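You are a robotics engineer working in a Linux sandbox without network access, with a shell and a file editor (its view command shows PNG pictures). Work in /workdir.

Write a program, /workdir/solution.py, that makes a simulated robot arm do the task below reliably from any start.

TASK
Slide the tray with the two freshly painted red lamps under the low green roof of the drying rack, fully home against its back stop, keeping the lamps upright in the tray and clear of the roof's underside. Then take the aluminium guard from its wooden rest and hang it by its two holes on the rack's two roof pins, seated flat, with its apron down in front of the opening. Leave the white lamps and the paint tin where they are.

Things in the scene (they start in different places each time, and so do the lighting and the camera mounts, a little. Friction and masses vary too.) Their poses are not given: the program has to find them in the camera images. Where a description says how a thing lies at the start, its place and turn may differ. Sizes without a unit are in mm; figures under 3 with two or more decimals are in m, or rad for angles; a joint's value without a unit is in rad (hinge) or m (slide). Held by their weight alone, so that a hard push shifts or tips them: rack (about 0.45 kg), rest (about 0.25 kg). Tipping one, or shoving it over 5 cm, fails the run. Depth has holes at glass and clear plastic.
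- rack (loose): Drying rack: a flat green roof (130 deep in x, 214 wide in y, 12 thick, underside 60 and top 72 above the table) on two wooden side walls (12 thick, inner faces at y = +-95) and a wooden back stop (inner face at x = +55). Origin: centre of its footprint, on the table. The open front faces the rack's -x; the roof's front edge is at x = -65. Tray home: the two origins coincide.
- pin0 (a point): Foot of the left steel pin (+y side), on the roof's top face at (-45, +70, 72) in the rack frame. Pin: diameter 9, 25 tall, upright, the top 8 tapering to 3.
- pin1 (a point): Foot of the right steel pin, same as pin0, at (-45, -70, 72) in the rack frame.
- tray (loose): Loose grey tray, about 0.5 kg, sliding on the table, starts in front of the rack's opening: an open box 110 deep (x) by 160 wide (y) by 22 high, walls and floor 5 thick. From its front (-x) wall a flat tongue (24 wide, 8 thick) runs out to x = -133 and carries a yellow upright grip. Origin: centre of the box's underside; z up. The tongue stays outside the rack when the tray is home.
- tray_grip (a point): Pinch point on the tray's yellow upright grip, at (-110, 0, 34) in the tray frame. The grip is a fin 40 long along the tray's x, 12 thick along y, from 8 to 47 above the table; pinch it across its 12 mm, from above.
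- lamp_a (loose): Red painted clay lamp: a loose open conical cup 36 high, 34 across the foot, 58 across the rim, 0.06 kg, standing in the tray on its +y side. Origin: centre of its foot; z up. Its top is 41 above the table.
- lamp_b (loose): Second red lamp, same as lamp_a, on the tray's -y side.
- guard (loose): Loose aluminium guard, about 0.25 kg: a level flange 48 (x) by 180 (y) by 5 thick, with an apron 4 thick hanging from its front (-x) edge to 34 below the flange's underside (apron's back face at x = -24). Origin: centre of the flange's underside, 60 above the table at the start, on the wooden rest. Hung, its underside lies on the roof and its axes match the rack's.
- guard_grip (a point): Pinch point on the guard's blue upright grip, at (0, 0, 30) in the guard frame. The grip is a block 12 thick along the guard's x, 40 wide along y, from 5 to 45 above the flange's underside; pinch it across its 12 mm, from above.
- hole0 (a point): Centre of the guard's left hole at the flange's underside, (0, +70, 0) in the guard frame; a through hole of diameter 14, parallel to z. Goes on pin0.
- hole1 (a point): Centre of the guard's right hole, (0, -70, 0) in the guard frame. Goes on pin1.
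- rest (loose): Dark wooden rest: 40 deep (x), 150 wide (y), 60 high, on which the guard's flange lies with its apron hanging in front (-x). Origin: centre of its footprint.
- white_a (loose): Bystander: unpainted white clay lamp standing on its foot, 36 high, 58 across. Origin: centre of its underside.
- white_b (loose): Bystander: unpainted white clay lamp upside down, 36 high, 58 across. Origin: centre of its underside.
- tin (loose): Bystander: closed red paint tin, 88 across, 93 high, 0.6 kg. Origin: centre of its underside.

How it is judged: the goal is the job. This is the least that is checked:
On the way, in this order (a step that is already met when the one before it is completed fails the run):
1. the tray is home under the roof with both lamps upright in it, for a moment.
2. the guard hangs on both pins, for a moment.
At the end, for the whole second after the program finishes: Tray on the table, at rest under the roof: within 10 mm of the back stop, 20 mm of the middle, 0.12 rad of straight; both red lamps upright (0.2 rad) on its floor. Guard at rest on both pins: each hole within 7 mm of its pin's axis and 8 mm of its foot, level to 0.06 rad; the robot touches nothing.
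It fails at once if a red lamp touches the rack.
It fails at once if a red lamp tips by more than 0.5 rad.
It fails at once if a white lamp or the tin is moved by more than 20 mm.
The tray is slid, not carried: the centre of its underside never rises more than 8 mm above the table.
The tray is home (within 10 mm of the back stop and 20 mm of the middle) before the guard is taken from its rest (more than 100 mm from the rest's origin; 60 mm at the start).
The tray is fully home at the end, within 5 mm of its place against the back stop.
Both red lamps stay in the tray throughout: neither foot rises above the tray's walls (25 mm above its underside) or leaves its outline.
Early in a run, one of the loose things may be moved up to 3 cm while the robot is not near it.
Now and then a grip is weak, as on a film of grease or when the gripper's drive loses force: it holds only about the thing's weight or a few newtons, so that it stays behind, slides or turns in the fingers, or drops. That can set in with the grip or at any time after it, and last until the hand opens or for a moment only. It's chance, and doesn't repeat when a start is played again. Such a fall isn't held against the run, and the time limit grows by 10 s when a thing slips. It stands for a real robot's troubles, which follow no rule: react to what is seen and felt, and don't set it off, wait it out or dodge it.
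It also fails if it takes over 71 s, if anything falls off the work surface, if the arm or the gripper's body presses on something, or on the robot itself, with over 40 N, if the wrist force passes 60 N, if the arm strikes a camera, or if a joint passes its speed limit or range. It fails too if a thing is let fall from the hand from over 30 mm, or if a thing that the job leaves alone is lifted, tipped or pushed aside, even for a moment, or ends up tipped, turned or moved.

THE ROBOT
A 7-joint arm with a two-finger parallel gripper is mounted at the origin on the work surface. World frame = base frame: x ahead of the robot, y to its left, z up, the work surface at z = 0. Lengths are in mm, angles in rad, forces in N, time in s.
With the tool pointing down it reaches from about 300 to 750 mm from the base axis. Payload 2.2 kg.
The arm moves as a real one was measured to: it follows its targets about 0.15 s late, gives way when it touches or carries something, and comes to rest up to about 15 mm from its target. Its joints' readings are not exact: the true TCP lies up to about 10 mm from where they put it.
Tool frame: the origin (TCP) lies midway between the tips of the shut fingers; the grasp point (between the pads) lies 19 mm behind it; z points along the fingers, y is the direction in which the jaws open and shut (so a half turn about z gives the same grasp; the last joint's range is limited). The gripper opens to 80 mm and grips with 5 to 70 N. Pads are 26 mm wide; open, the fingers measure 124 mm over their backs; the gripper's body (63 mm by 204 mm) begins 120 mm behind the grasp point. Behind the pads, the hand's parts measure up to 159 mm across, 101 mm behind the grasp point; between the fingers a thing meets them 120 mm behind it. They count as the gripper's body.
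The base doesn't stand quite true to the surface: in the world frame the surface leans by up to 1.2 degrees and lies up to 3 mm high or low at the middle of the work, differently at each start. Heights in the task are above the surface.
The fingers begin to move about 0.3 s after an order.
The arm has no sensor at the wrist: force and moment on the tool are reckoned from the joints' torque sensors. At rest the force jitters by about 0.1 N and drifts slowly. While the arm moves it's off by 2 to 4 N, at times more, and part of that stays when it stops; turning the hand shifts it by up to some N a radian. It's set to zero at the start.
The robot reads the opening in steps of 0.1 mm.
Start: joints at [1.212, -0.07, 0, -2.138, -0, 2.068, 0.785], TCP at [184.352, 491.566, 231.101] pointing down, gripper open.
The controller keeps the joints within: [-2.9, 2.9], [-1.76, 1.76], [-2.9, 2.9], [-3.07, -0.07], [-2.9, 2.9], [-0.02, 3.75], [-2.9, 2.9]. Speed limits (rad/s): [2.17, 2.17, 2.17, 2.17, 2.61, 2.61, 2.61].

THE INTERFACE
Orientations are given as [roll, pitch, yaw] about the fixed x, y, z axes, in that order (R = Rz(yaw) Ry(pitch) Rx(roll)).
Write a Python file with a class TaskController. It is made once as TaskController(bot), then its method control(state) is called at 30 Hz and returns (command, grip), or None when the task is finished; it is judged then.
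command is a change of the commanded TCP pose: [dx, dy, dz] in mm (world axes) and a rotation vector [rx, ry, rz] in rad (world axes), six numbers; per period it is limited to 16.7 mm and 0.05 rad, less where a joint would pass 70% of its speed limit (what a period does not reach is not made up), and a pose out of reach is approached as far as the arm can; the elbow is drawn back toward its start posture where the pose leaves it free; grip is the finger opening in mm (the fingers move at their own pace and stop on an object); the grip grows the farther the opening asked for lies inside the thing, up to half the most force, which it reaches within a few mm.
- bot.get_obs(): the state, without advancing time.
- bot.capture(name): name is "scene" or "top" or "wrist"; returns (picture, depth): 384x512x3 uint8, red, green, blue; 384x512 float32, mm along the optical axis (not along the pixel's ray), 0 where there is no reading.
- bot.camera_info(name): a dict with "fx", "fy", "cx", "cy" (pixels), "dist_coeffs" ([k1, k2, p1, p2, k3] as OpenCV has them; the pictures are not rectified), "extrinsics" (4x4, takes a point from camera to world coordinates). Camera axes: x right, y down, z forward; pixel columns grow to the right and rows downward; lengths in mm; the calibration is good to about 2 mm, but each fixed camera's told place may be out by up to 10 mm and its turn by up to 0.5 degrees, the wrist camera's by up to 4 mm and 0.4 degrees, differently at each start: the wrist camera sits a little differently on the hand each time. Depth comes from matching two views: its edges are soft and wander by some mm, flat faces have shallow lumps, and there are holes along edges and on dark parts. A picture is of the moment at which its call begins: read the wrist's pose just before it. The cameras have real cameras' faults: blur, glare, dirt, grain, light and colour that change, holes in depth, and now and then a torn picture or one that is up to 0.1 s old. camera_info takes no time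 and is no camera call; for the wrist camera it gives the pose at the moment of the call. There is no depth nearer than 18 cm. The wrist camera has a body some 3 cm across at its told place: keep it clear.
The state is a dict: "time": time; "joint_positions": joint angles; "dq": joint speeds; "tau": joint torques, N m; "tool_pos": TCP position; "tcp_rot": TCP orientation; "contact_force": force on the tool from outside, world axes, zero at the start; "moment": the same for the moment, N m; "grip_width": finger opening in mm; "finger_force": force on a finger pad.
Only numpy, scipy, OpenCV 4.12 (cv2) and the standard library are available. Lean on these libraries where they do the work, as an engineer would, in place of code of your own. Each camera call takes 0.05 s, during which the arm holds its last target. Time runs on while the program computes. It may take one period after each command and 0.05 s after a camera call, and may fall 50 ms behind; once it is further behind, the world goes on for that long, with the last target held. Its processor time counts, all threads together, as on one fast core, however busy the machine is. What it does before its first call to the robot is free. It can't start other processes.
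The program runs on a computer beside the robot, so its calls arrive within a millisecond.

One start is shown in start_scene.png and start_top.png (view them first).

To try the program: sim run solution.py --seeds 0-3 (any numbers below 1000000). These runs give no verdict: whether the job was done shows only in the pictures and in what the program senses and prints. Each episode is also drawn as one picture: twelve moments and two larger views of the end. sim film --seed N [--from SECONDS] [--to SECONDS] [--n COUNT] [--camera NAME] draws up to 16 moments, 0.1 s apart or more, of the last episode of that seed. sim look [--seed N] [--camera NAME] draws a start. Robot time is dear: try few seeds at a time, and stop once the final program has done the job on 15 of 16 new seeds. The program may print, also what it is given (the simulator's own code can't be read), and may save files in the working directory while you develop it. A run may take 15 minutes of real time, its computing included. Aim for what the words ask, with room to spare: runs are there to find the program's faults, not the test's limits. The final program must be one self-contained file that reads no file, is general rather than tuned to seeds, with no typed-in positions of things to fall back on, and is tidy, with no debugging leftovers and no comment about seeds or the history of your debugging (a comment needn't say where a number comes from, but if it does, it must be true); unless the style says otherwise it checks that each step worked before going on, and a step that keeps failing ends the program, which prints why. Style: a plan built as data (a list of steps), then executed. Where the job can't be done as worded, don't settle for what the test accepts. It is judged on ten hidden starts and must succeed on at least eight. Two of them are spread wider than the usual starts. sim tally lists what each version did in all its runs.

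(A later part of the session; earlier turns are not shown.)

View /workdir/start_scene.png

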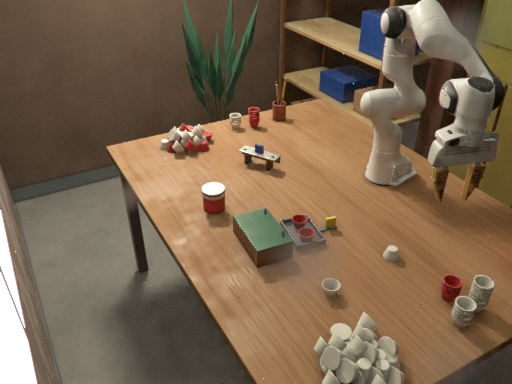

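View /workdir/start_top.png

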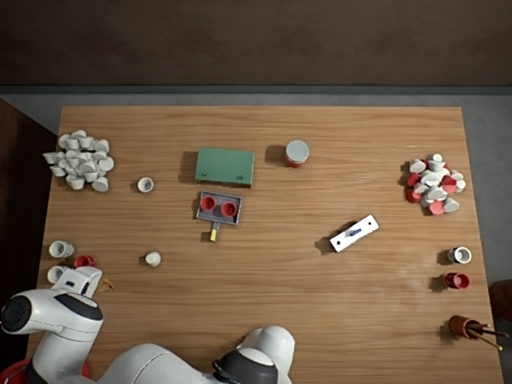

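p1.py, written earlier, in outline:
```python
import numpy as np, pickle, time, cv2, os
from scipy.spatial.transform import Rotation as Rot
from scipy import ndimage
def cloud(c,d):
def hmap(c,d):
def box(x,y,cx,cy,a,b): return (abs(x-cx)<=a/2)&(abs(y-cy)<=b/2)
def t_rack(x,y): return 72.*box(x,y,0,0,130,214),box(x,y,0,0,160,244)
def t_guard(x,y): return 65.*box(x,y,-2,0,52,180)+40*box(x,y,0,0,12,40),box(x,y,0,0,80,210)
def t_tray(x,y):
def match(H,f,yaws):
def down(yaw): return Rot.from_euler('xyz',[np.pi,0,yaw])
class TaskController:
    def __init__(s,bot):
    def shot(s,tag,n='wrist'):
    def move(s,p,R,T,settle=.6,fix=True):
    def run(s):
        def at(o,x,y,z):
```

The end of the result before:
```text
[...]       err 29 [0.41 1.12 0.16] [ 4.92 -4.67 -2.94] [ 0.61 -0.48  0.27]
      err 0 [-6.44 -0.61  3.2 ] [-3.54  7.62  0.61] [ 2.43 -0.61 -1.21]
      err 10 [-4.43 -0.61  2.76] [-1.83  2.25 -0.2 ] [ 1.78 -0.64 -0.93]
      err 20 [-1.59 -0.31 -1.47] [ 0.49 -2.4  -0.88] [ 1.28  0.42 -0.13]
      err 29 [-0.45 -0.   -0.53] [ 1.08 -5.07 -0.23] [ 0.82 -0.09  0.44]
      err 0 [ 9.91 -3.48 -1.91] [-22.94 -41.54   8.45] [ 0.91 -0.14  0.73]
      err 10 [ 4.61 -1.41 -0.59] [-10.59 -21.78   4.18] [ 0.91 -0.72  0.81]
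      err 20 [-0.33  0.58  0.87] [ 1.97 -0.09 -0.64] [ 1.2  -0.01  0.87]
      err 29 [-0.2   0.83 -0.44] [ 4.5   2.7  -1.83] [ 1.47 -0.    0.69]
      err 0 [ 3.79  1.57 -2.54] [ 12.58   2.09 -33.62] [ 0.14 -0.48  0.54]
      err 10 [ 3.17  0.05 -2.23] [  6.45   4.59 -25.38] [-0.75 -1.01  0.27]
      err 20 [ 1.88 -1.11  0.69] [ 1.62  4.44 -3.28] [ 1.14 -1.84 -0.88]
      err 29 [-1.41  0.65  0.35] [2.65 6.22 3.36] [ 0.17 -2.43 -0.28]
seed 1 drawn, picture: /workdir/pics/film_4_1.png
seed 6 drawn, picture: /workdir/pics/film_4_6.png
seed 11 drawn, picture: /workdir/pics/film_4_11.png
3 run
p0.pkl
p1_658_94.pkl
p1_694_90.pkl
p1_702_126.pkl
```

```bash
cd /workdir; cat > v1.py <<'E'
import pickle,cv2,numpy as np,sys
from p1 import cloud
S,L=pickle.load(open(sys.argv[1],'rb'))
out=[]
for tag,o,c,im,d in S[2:]:
    P=cloud(c,d)
    h=cv2.applyColorMap(np.clip((P[...,2]+20)*2,0,255).astype(np.uint8),cv2.COLORMAP_TURBO);h[d==0]=0
    out.append(np.hstack([im[...,::-1],h]))
cv2.imwrite(sys.argv[2],np.vstack([np.hstack(out[i:i+2]) for i in range(0,8,2)]))
E
python3 v1.py d/p1_702_126.pkl m1.png;python3 v1.py d/p1_694_90.pkl m2.png;python3 v1.py d/p1_658_94.pkl m3.png; python3 -c "import matplotlib"
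```

View /workdir/m1.png

View /workdir/m2.png

View /workdir/m3.png

```text
Traceback (most recent call last):
  File "<string>", line 1, in <module>
    import matplotlib
ModuleNotFoundError: No module named 'matplotlib'
```

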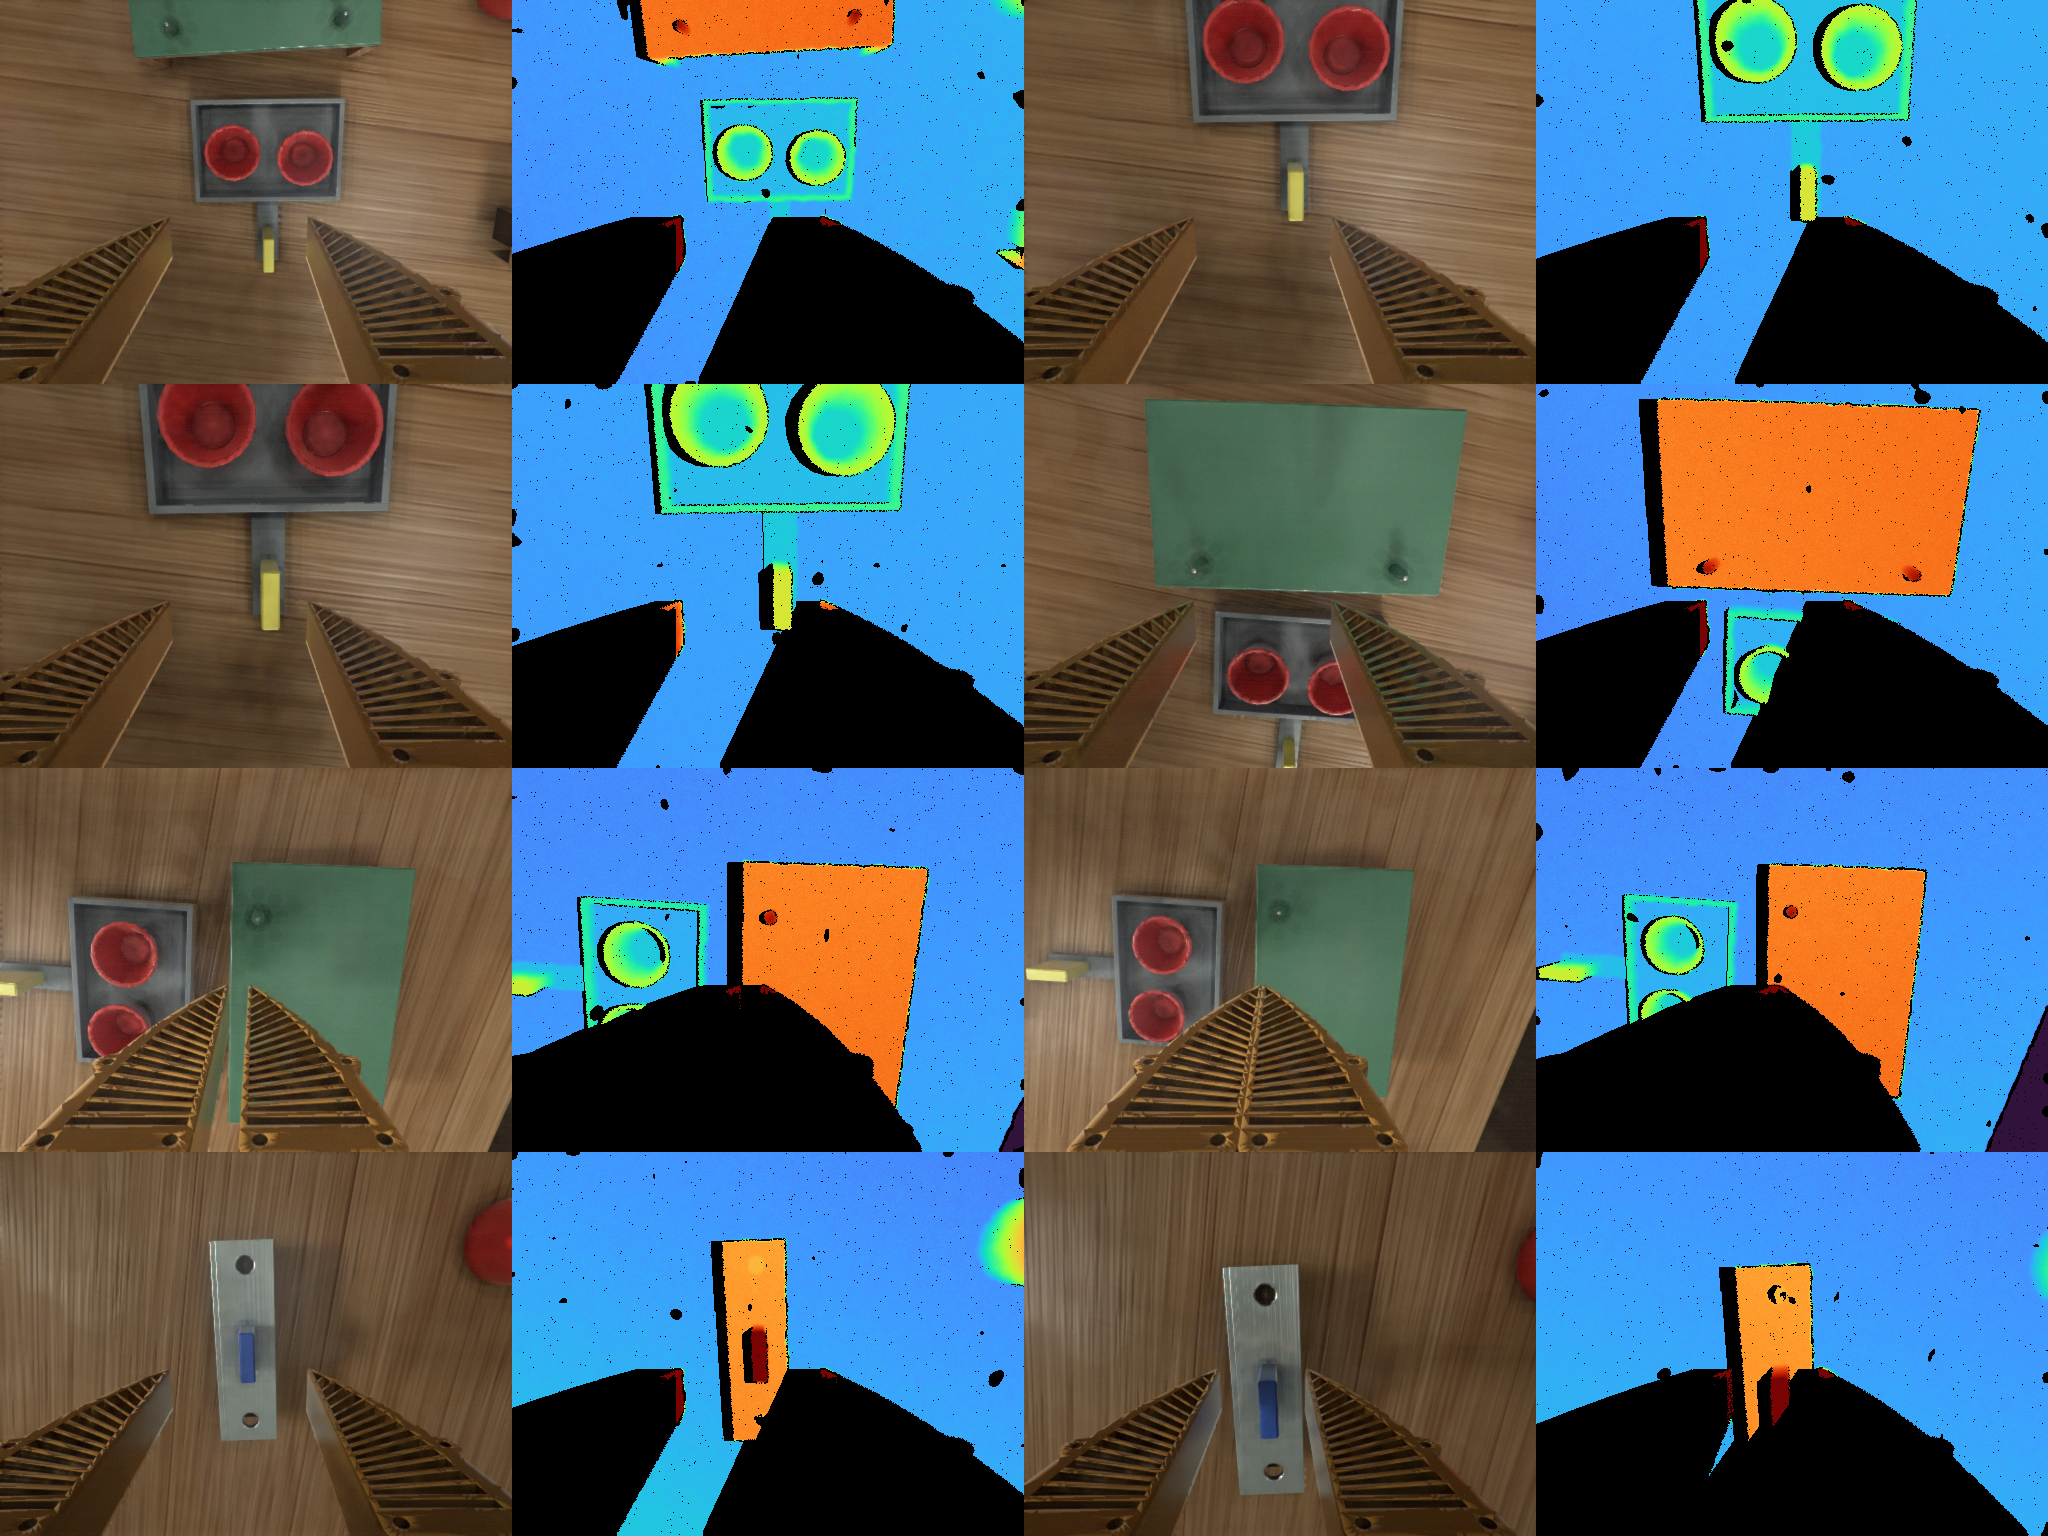

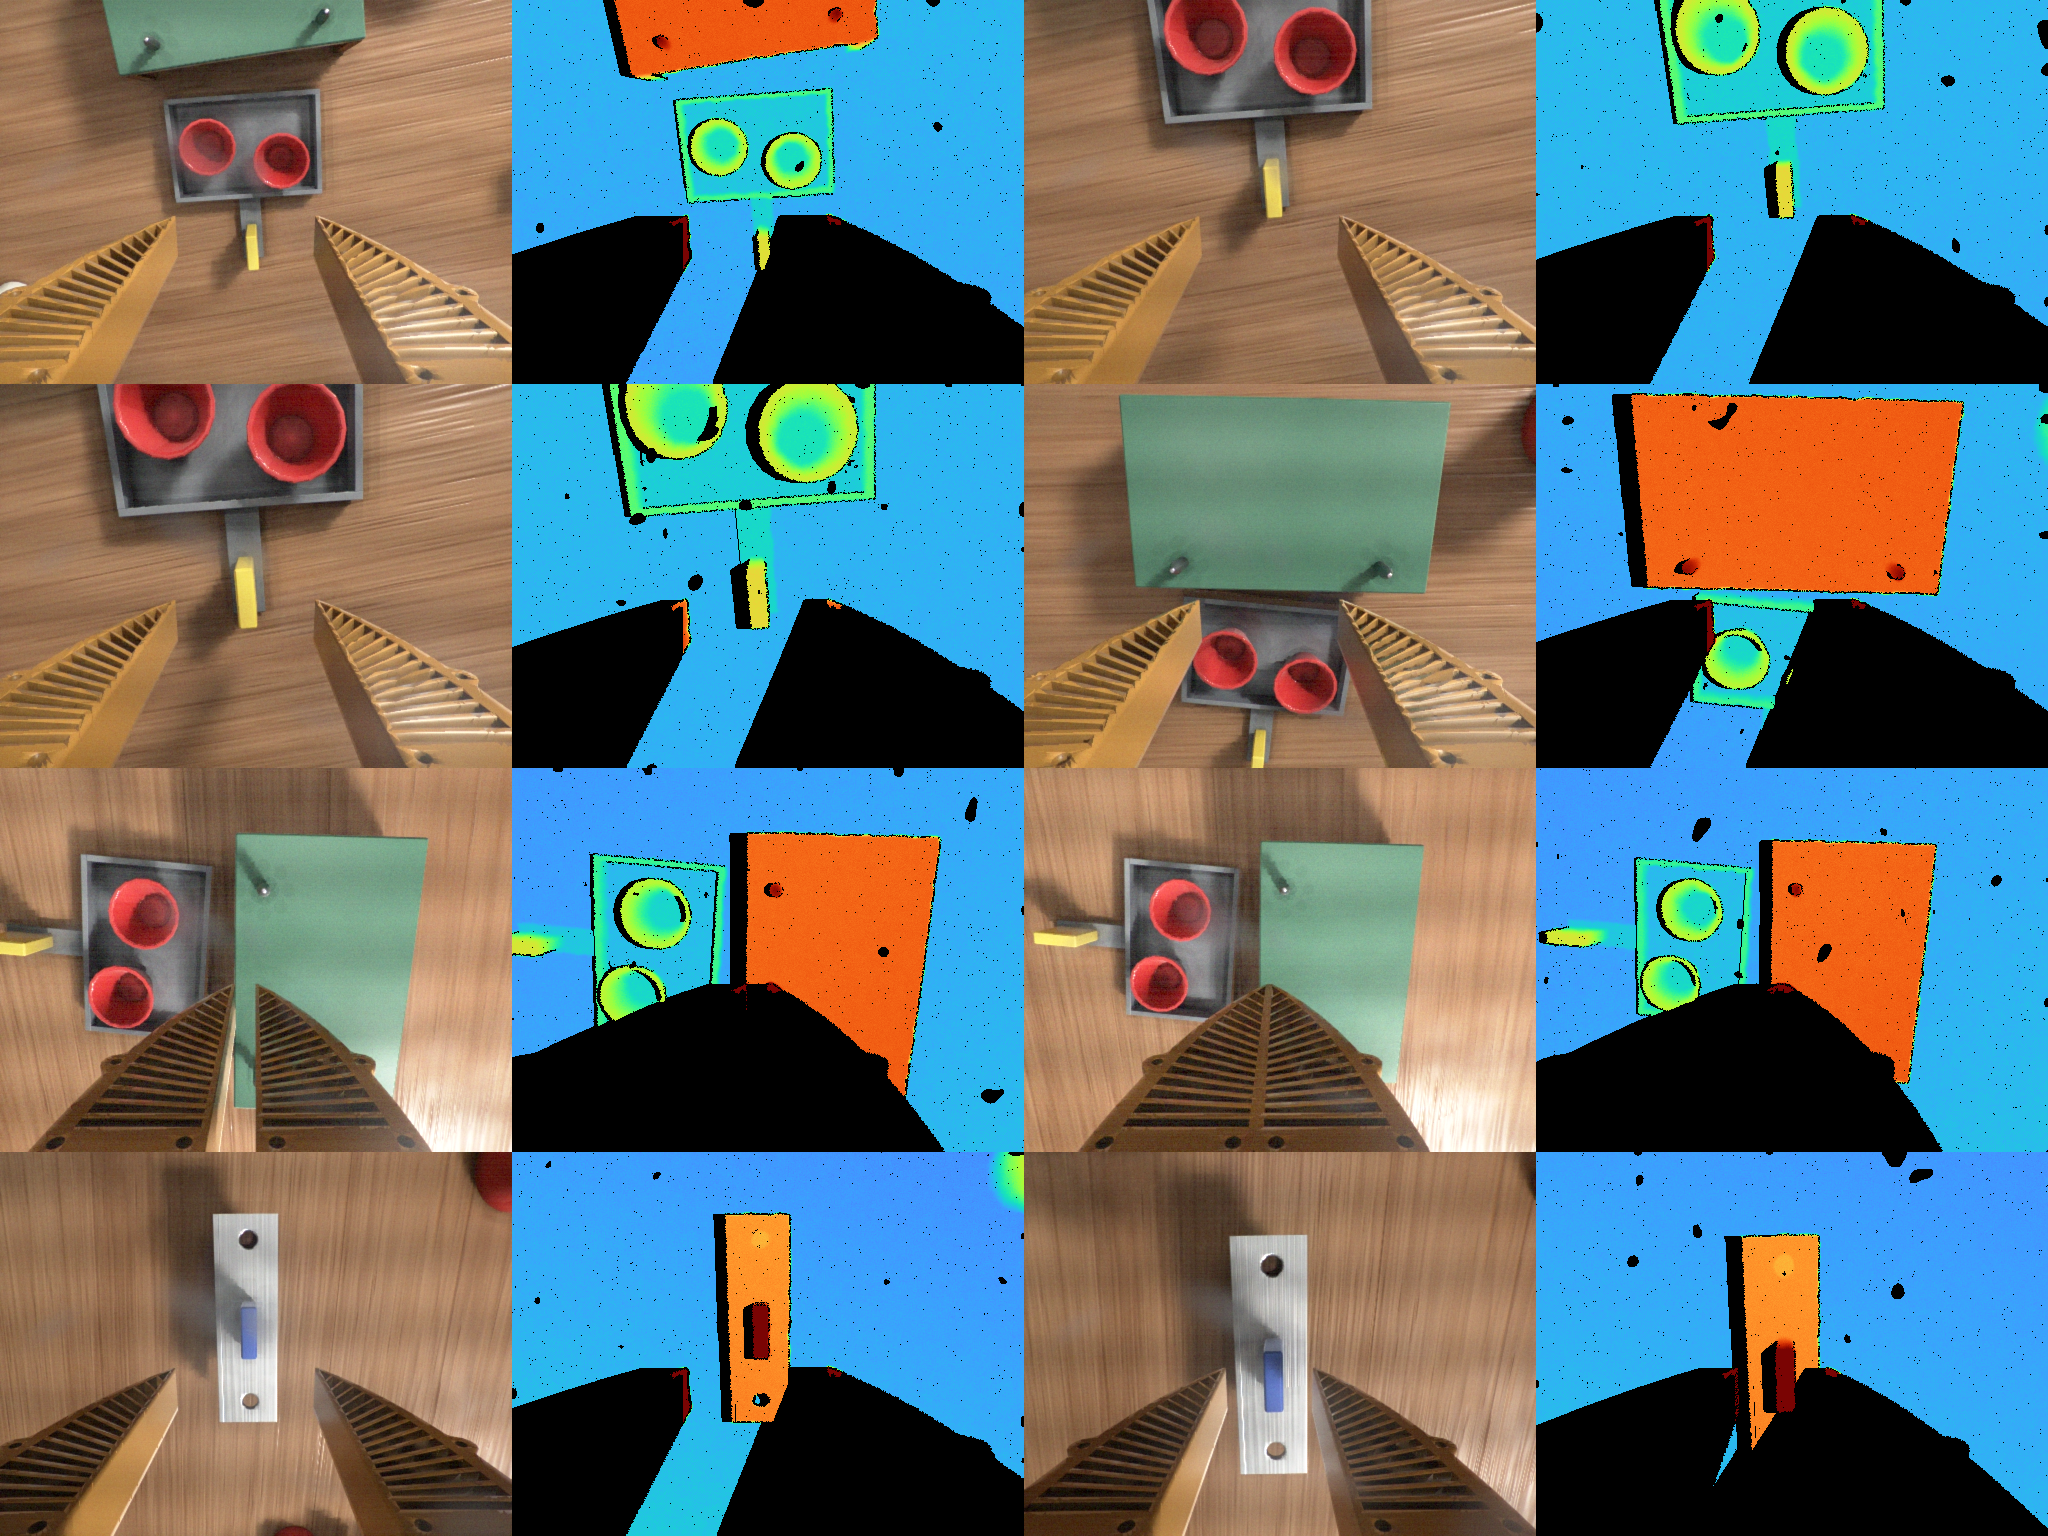

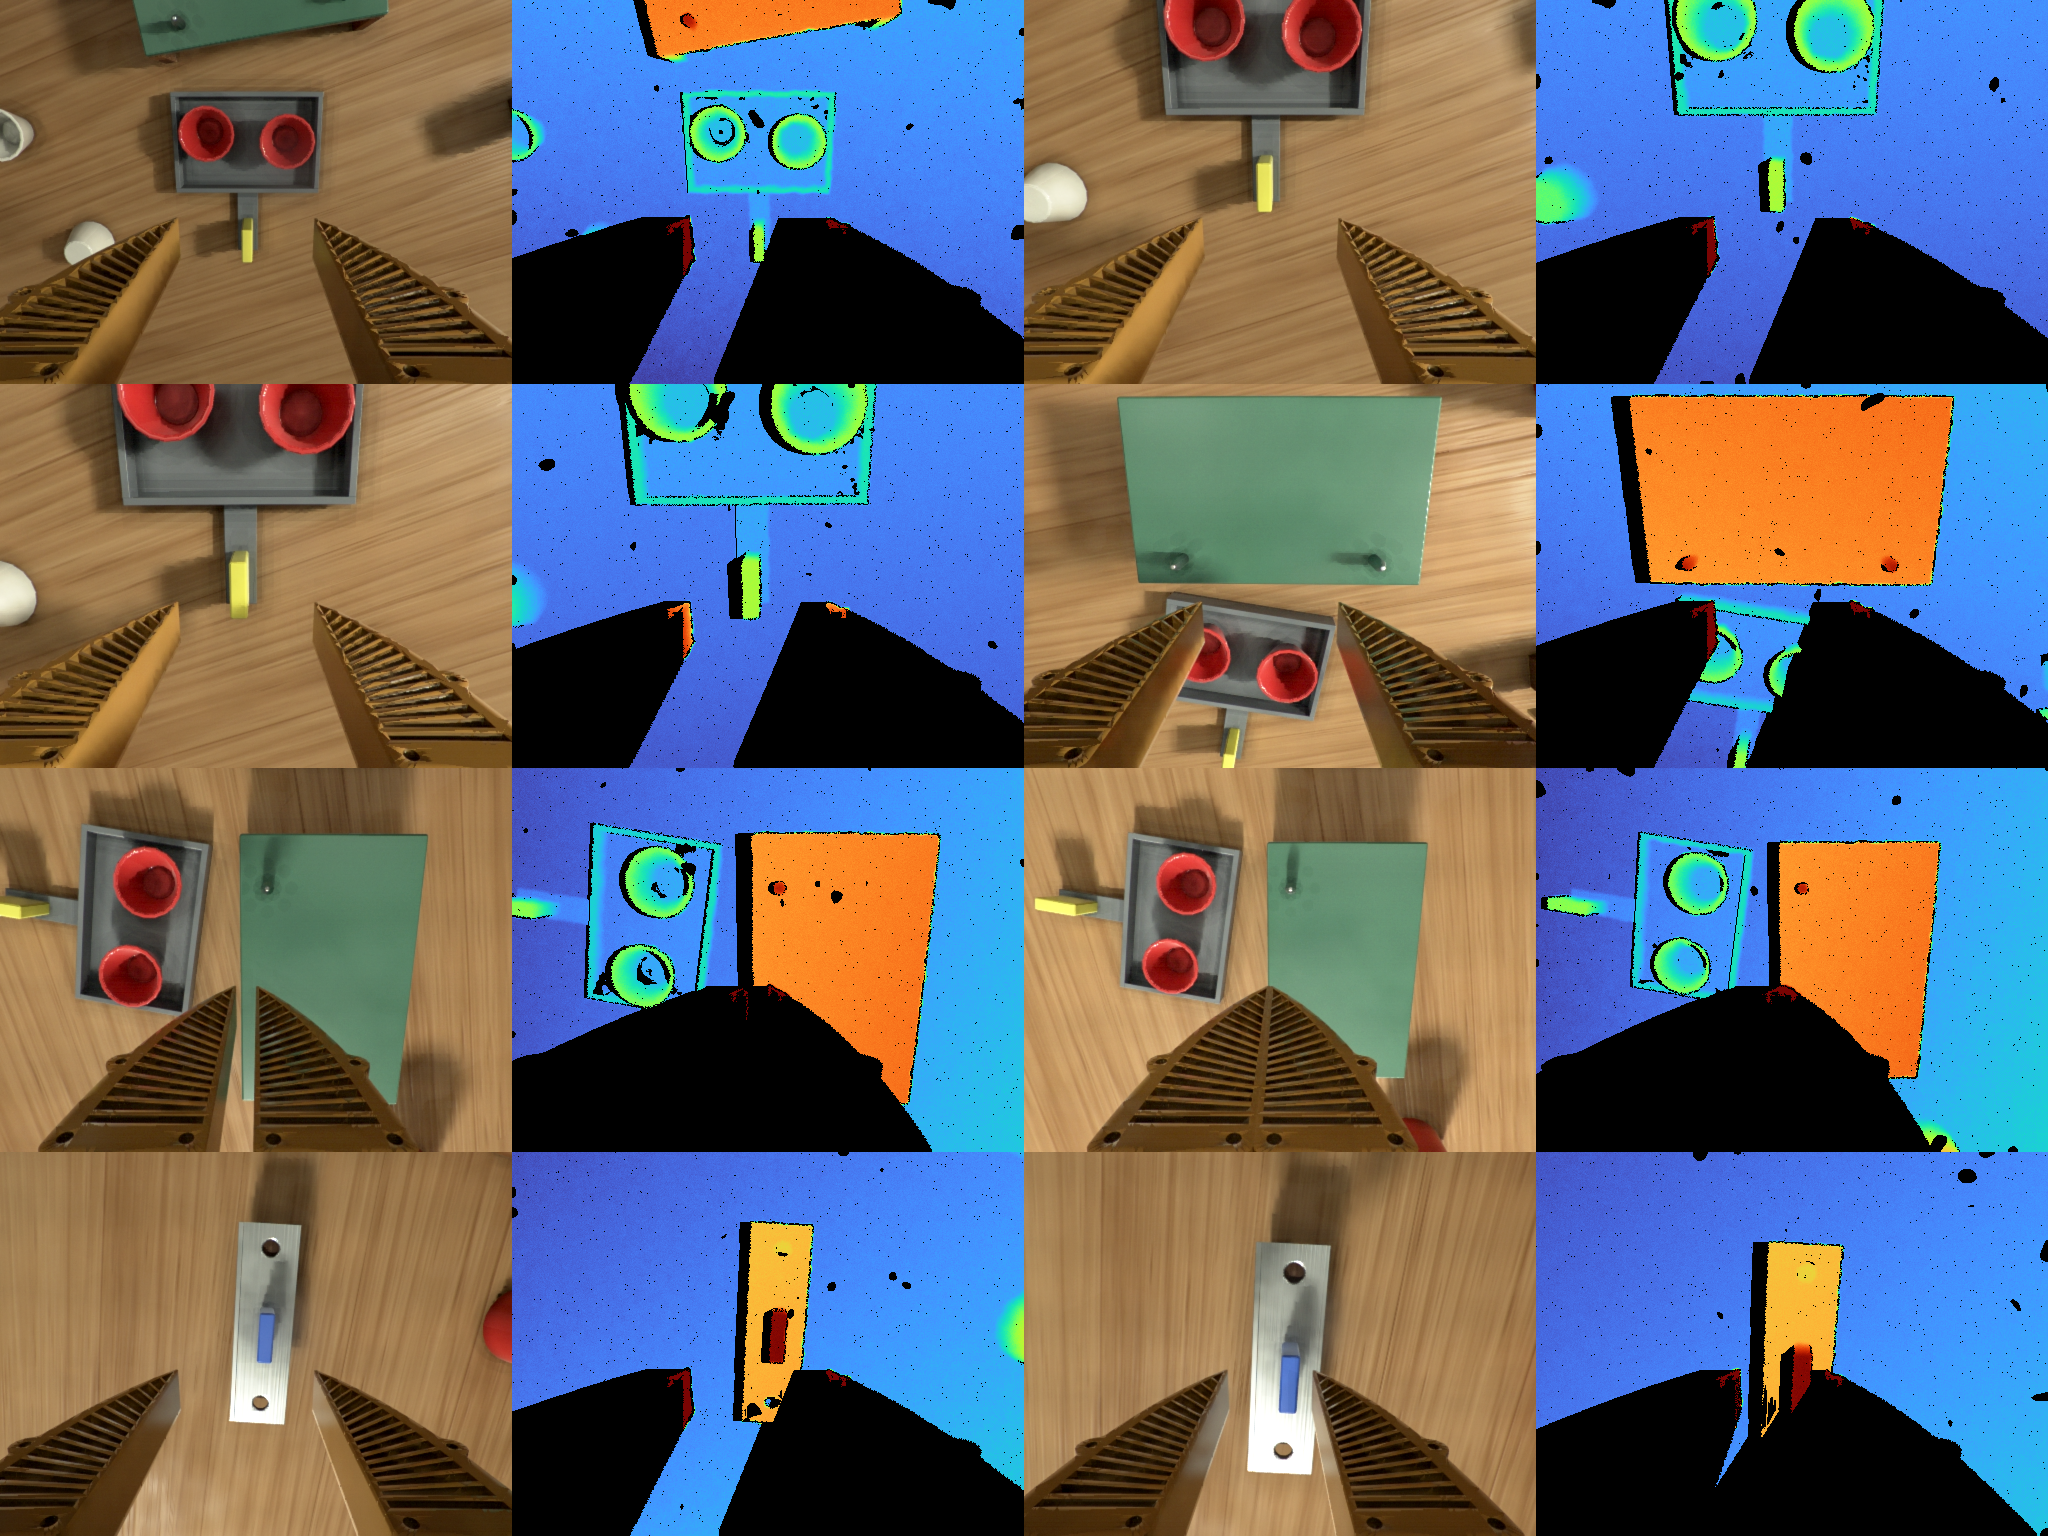

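```bash
cd /workdir; cat > v2.py <<'E'
import pickle,numpy as np,cv2
from scipy.spatial.transform import Rotation as Rot
np.set_printoptions(precision=1,suppress=True,linewidth=170)
def fk(q):
    a=[0,0,0,82.5,-82.5,0,88];d=[333,0,316,0,384,0,0];al=np.array([0,-1,1,1,-1,1,1])*np.pi/2
    T=np.eye(4);Z=[];O=[]
    for i in range(7):
        A=np.eye(4);A[:3,:3]=Rot.from_euler('x',al[i]).as_matrix();A[0,3]=a[i]
        B=np.eye(4);B[:3,:3]=Rot.from_euler('z',q[i]).as_matrix();B[2,3]=d[i]
        T=T@A@B;Z.append(T[:3,2]);O.append(T[:3,3])
    return T,np.array(Z),np.array(O)
S,L=pickle.load(open('d/p1_702_126.pkl','rb'))
for i in (0,200,400):
    T,Z,O=fk(L[i][0]['joint_positions']);print(T[:3,:3].T@(L[i][0]['tool_pos']-T[:3,3]))
p=np.array([184.352, 491.566, 231.101]);R=Rot.from_euler('xyz',[np.pi,0,1.212]);H=[];rows=[]
for st,c,_ in L:
    H.append((p,R));pd,Rd=H[max(0,len(H)-4)]
    T,Z,O=fk(st['joint_positions']);J=np.vstack([np.cross(Z,st['tool_pos']-O).T,Z.T])
    e=np.r_[pd-st['tool_pos'],(Rd*Rot.from_euler('xyz',st['tcp_rot']).inv()).as_rotvec()]
    rows.append(np.r_[np.linalg.pinv(J)@e*1000,st['dq']*1000])
    p=p+c[:3];R=Rot.from_rotvec(c[3:])*R
rows=np.array(rows);im=np.full((7*200,len(rows)*2,3),255,np.uint8)
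for j in range(7):
    cv2.line(im,(0,j*200+100),(5000,j*200+100),(200,200,200))
    for y,col in((rows[:,j]*3,(0,0,255)),(np.tanh(rows[:,7+j]/50)*60,(255,0,0))):
        cv2.polylines(im,[np.c_[np.arange(len(y))*2,j*200+100-np.clip(y,-99,99)].astype(np.int32)],False,col)
cv2.imwrite('m.png',im)
for s in S[2:4]:
    o,c=s[1],s[2];T=np.eye(4);T[:3,:3]=Rot.from_euler('xyz',o['tcp_rot']).as_matrix();T[:3,3]=o['tool_pos']
    with np.printoptions(precision=3):print(np.linalg.inv(T)@c['extrinsics'])
print([ (round(st['time'],2),st['grip_width'],st['finger_force']) for st,_,_ in L[372:480:4]])
E
python3 v2.py
```

View /workdir/m.png

```text
[ -0.   -0.  312.3]
[ -0.   -0.  312.3]
[ -0.   -0.  312.3]
[[   0.001   -0.969   -0.246   72.652]
 [   1.       0.001    0.001    8.419]
 [  -0.001   -0.246    0.969 -185.466]
 [   0.       0.       0.       1.   ]]
[[   0.001   -0.969   -0.246   72.658]
 [   1.       0.001    0.001    8.404]
 [  -0.      -0.246    0.969 -185.468]
 [   0.       0.       0.       1.   ]]
[(13.05, 80.00999999999999, 0.0), (13.23, 80.00999999999999, 0.0), (13.37, 80.00999999999999, 0.0), (13.5, 73.836, 0.0), (13.63, 60.983999999999995, 0.0), (13.77, 47.628, 0.0), (13.9, 34.397999999999996, 0.0), (14.03, 21.042, 0.0), (14.17, 12.725999999999999, 0.0), (14.3, 12.095999999999998, 0.0), (14.43, 11.969999999999999, 0.0), (14.57, 11.969999999999999, 0.0), (14.7, 11.969999999999999, 0.0), (14.83, 11.969999999999999, 0.0), (14.97, 11.969999999999999, 0.0), (15.1, 11.969999999999999, 0.0), (15.23, 11.969999999999999, 0.0), (15.37, 11.969999999999999, 0.0), (15.5, 11.969999999999999, 0.0), (15.63, 11.969999999999999, 0.0), (15.77, 11.969999999999999, 0.0), (15.9, 11.969999999999999, 0.0), (16.03, 11.969999999999999, 0.0), (16.17, 11.969999999999999, 0.0), (16.3, 11.969999999999999, 0.0), (16.43, 11.969999999999999, 0.0), (16.62, 11.969999999999999, 0.0)]
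```

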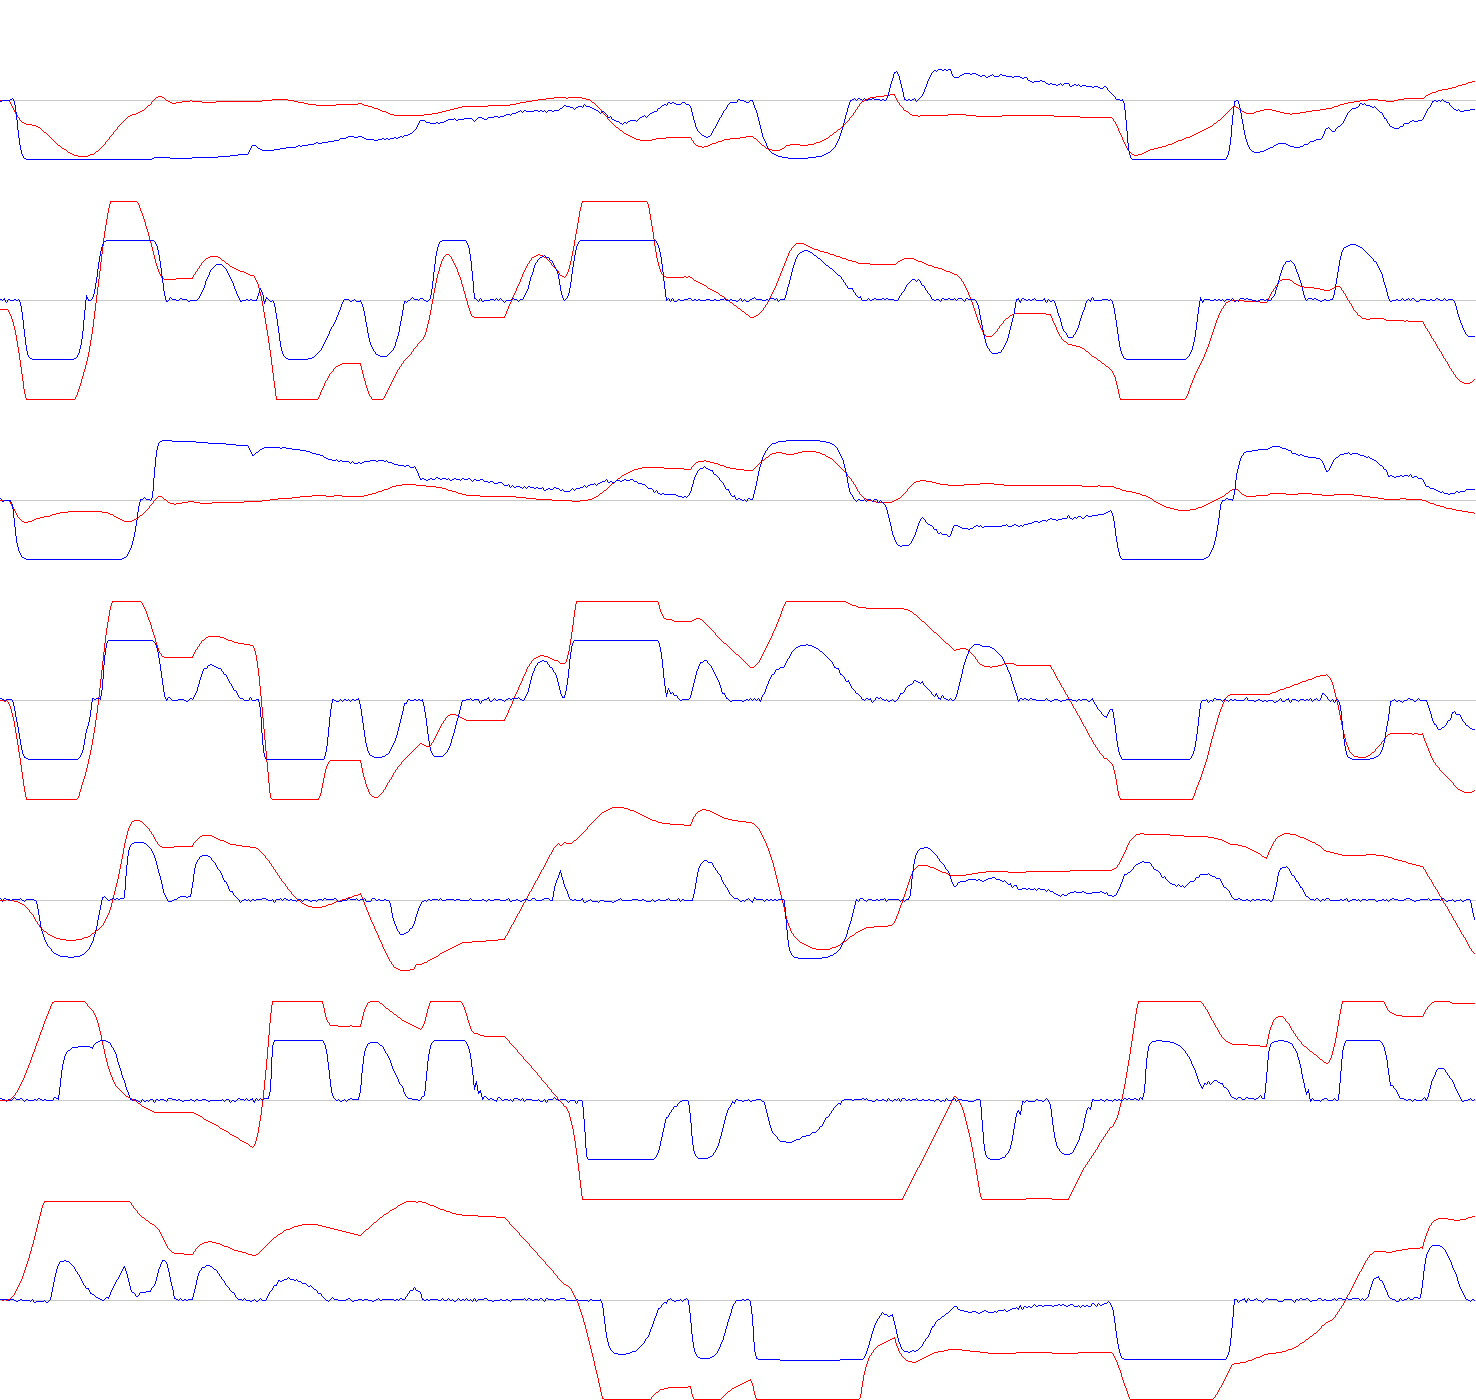

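```bash
cd /workdir; cat > p2.py <<'E'
import numpy as np
from scipy.spatial.transform import Rotation as Rot
np.set_printoptions(precision=1,suppress=True,linewidth=150)
def down(yaw): return Rot.from_euler('xyz',[np.pi,0,yaw])
class TaskController:
    def __init__(s,bot): s.g=s.run();s.kp=.5;s.ki=3;s.pe=np.zeros(6);s.H=[]
    def move(s,p,R,T,settle=1.):
        p=np.array(p,float);p0=s.p.copy();R0=s.R;rv=(R*s.R.inv()).as_rotvec();n=int(T*30);E=[]
        for i in range(1,n+1+int(settle*30)):
            u=min(1,i/n);u=u**3*(10-15*u+6*u*u);pn=p0+(p-p0)*u;Rn=Rot.from_rotvec(rv*u)*R0
            ff=np.r_[pn-s.p,(Rn*s.R.inv()).as_rotvec()];s.H.append((s.p,s.R));s.p,s.R=pn,Rn
            pd,Rd=s.H[max(0,len(s.H)-4)]
            e=np.r_[pd-s.st['tool_pos'],(Rd*Rot.from_euler('xyz',s.st['tcp_rot']).inv()).as_rotvec()]
            E.append(e*[1,1,1,1e3,1e3,1e3])
            c=ff+s.kp*(e-s.pe)+s.ki/30*e;s.pe=e
            yield c
        E=np.array(E);print('  max',abs(E[:n]).max(0),'+.3',E[n+9],'+.6',E[n+18],'end',E[-1])
    def run(s):
        s.p=s.st['tool_pos'].copy();s.R=Rot.from_euler('xyz',s.st['tcp_rot'])
        yield from s.move([620,80,200],down(1.57),2.5)
        for s.kp,s.ki in((.5,4),(1,6),(1.5,8),(2.2,10)):
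            print(s.kp,s.ki)
            yield from s.move([620,80,240],down(1.57),.7)
            yield from s.move([623,77,230],down(1.58),.4)
            yield from s.move([623,77,200],down(1.58),1.5)
    def control(s,st):
        s.st=st;c=next(s.g,None)
        return None if c is None else (c,80)
E
sim run p2.py --seeds 2
```

```text
seed 2: ran (27.2 s)
  peaks (forces smoothed over 0.04 s; joint_speed as a share of its limit): {'wrist_N': 19.49, 'joint_speed': 0.75}
  printed:
      max [ 9.3  7.5  4.8 21.7 26.4 17.5] +.3 [ -5.8  -2.1   2.1  -7.6  -5.8 -12.6] +.6 [ -3.4  -0.9  -0.4  -8.5  -7.5 -17.8] end [  1.4  -0.9  -0.6  -2.4 -11.3  -6.6]
    0.5 4
      max [ 3.8  1.4  6.9  7.9 28.2  5.9] +.3 [  4.7  -0.    3.8   2.1 -11.8  -0.7] +.6 [-3.4  0.3 -2.6 -0.3  3.7  0.7] end [-1.2 -0.   0.5  1.6 -2.4  0.1]
      max [ 3.9  1.   3.6  2.1 10.5  7.6] +.3 [ 1.8  0.4  1.3  0.8 -3.4 11.1] +.6 [ 0.8  0.5  1.2  1.6 -0.5  8.5] end [-0.1 -1.2  0.  -0.2  1.8  1.1]
      max [0.8 1.1 3.9 1.  6.9 4. ] +.3 [ 0.2  0.6  0.5 -0.7  1.7 -3.2] +.6 [ 0.4 -0.5  0.5 -0.8  1.7 -5.7] end [ 0.3  0.1  0.6 -1.2  1.5 -5. ]
    1 6
      max [ 8.3  1.8  9.9  2.8 19.   5.9] +.3 [  2.1   0.   13.9   3.9 -19.8  -0.5] +.6 [ -3.    1.2 -16.3  -2.2  20.7   2.6] end [-12.2  -2.8  -2.6  -2.6  24.1  -2. ]
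      max [19.8  3.  21.7  5.9 49.5  4.9] +.3 [ 10.5   4.9  -5.4   5.6 -23.1   9.7] +.6 [-21.9  -3.2 -10.4  -5.6  54.3   2. ] end [  7.6  -6.6  34.4   2.1 -25.2 -14.9]
      max [33.3 20.2 49.5  7.4 63.1 31.1] +.3 [-16.5  20.5 -40.8   2.3  12.9  35.2] +.6 [ 7.9 -3.  40.7 11.8 -4.1 -8.2] end [ 19.9 -42.1 -27.4 -17.5 -38.6 -54.2]
    1.5 8
      max [27.8 50.1 52.3 48.5 72.5 73.2] +.3 [ 22.4 -53.9 -23.6 -17.6 -44.1 -63. ] +.6 [-21.6  59.4  25.2 -24.3  16.2  64.9] end [ 18.2 -50.6  26.7  83.9 -41.8  13.6]
      max [22.6 67.5 42.  79.2 35.5 81.5] +.3 [-21.1  66.3   7.1 -54.2  12.1  52. ] +.6 [ 30.4 -75.5   3.2  79.8 -46.  -27.4] end [ -3.5 -13.3 -33.1 -64.7   8.9 -68.3]
      max [29.6 84.3 39.2 85.1 49.1 86.7] +.3 [ 15.5 -31.8  23.5  76.7 -41.8  38.2] +.6 [ -1.9 -19.5 -31.8 -57.1   1.7 -70.5] end [-15.3  61.8  12.6 -32.1   3.3  73.1]
    2.2 10
      max [28.7 82.1 41.2 76.1 48.1 82.8] +.3 [-10.6  58.1  25.9 -24.5  -4.5  75.5] +.6 [ 26.5 -81.5   2.1  52.6 -38.9 -52.7] end [ -9.2  12.  -23.5 -74.7  15.4 -42.7]
      max [28.6 82.  28.7 82.  47.5 83.9] +.3 [ 26.1 -68.4  17.5  83.9 -50.2  -7.4] +.6 [-10.5  22.  -28.1 -77.8  17.4 -29.8] end [ -9.5  42.   24.5   3.4 -17.7  79.4]
      max [29.4 84.2 39.2 82.1 48.2 82.7] +.3 [ 15.9 -67.8 -28.   -4.7 -22.9 -81.6] +.6 [-14.3  58.1  10.8 -31.2   0.6  68.3] end [ 22.2 -51.9  19.5  77.4 -44.8  19. ]
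seed 2 drawn, picture: /workdir/pics/film_5_2.png
1 run
```

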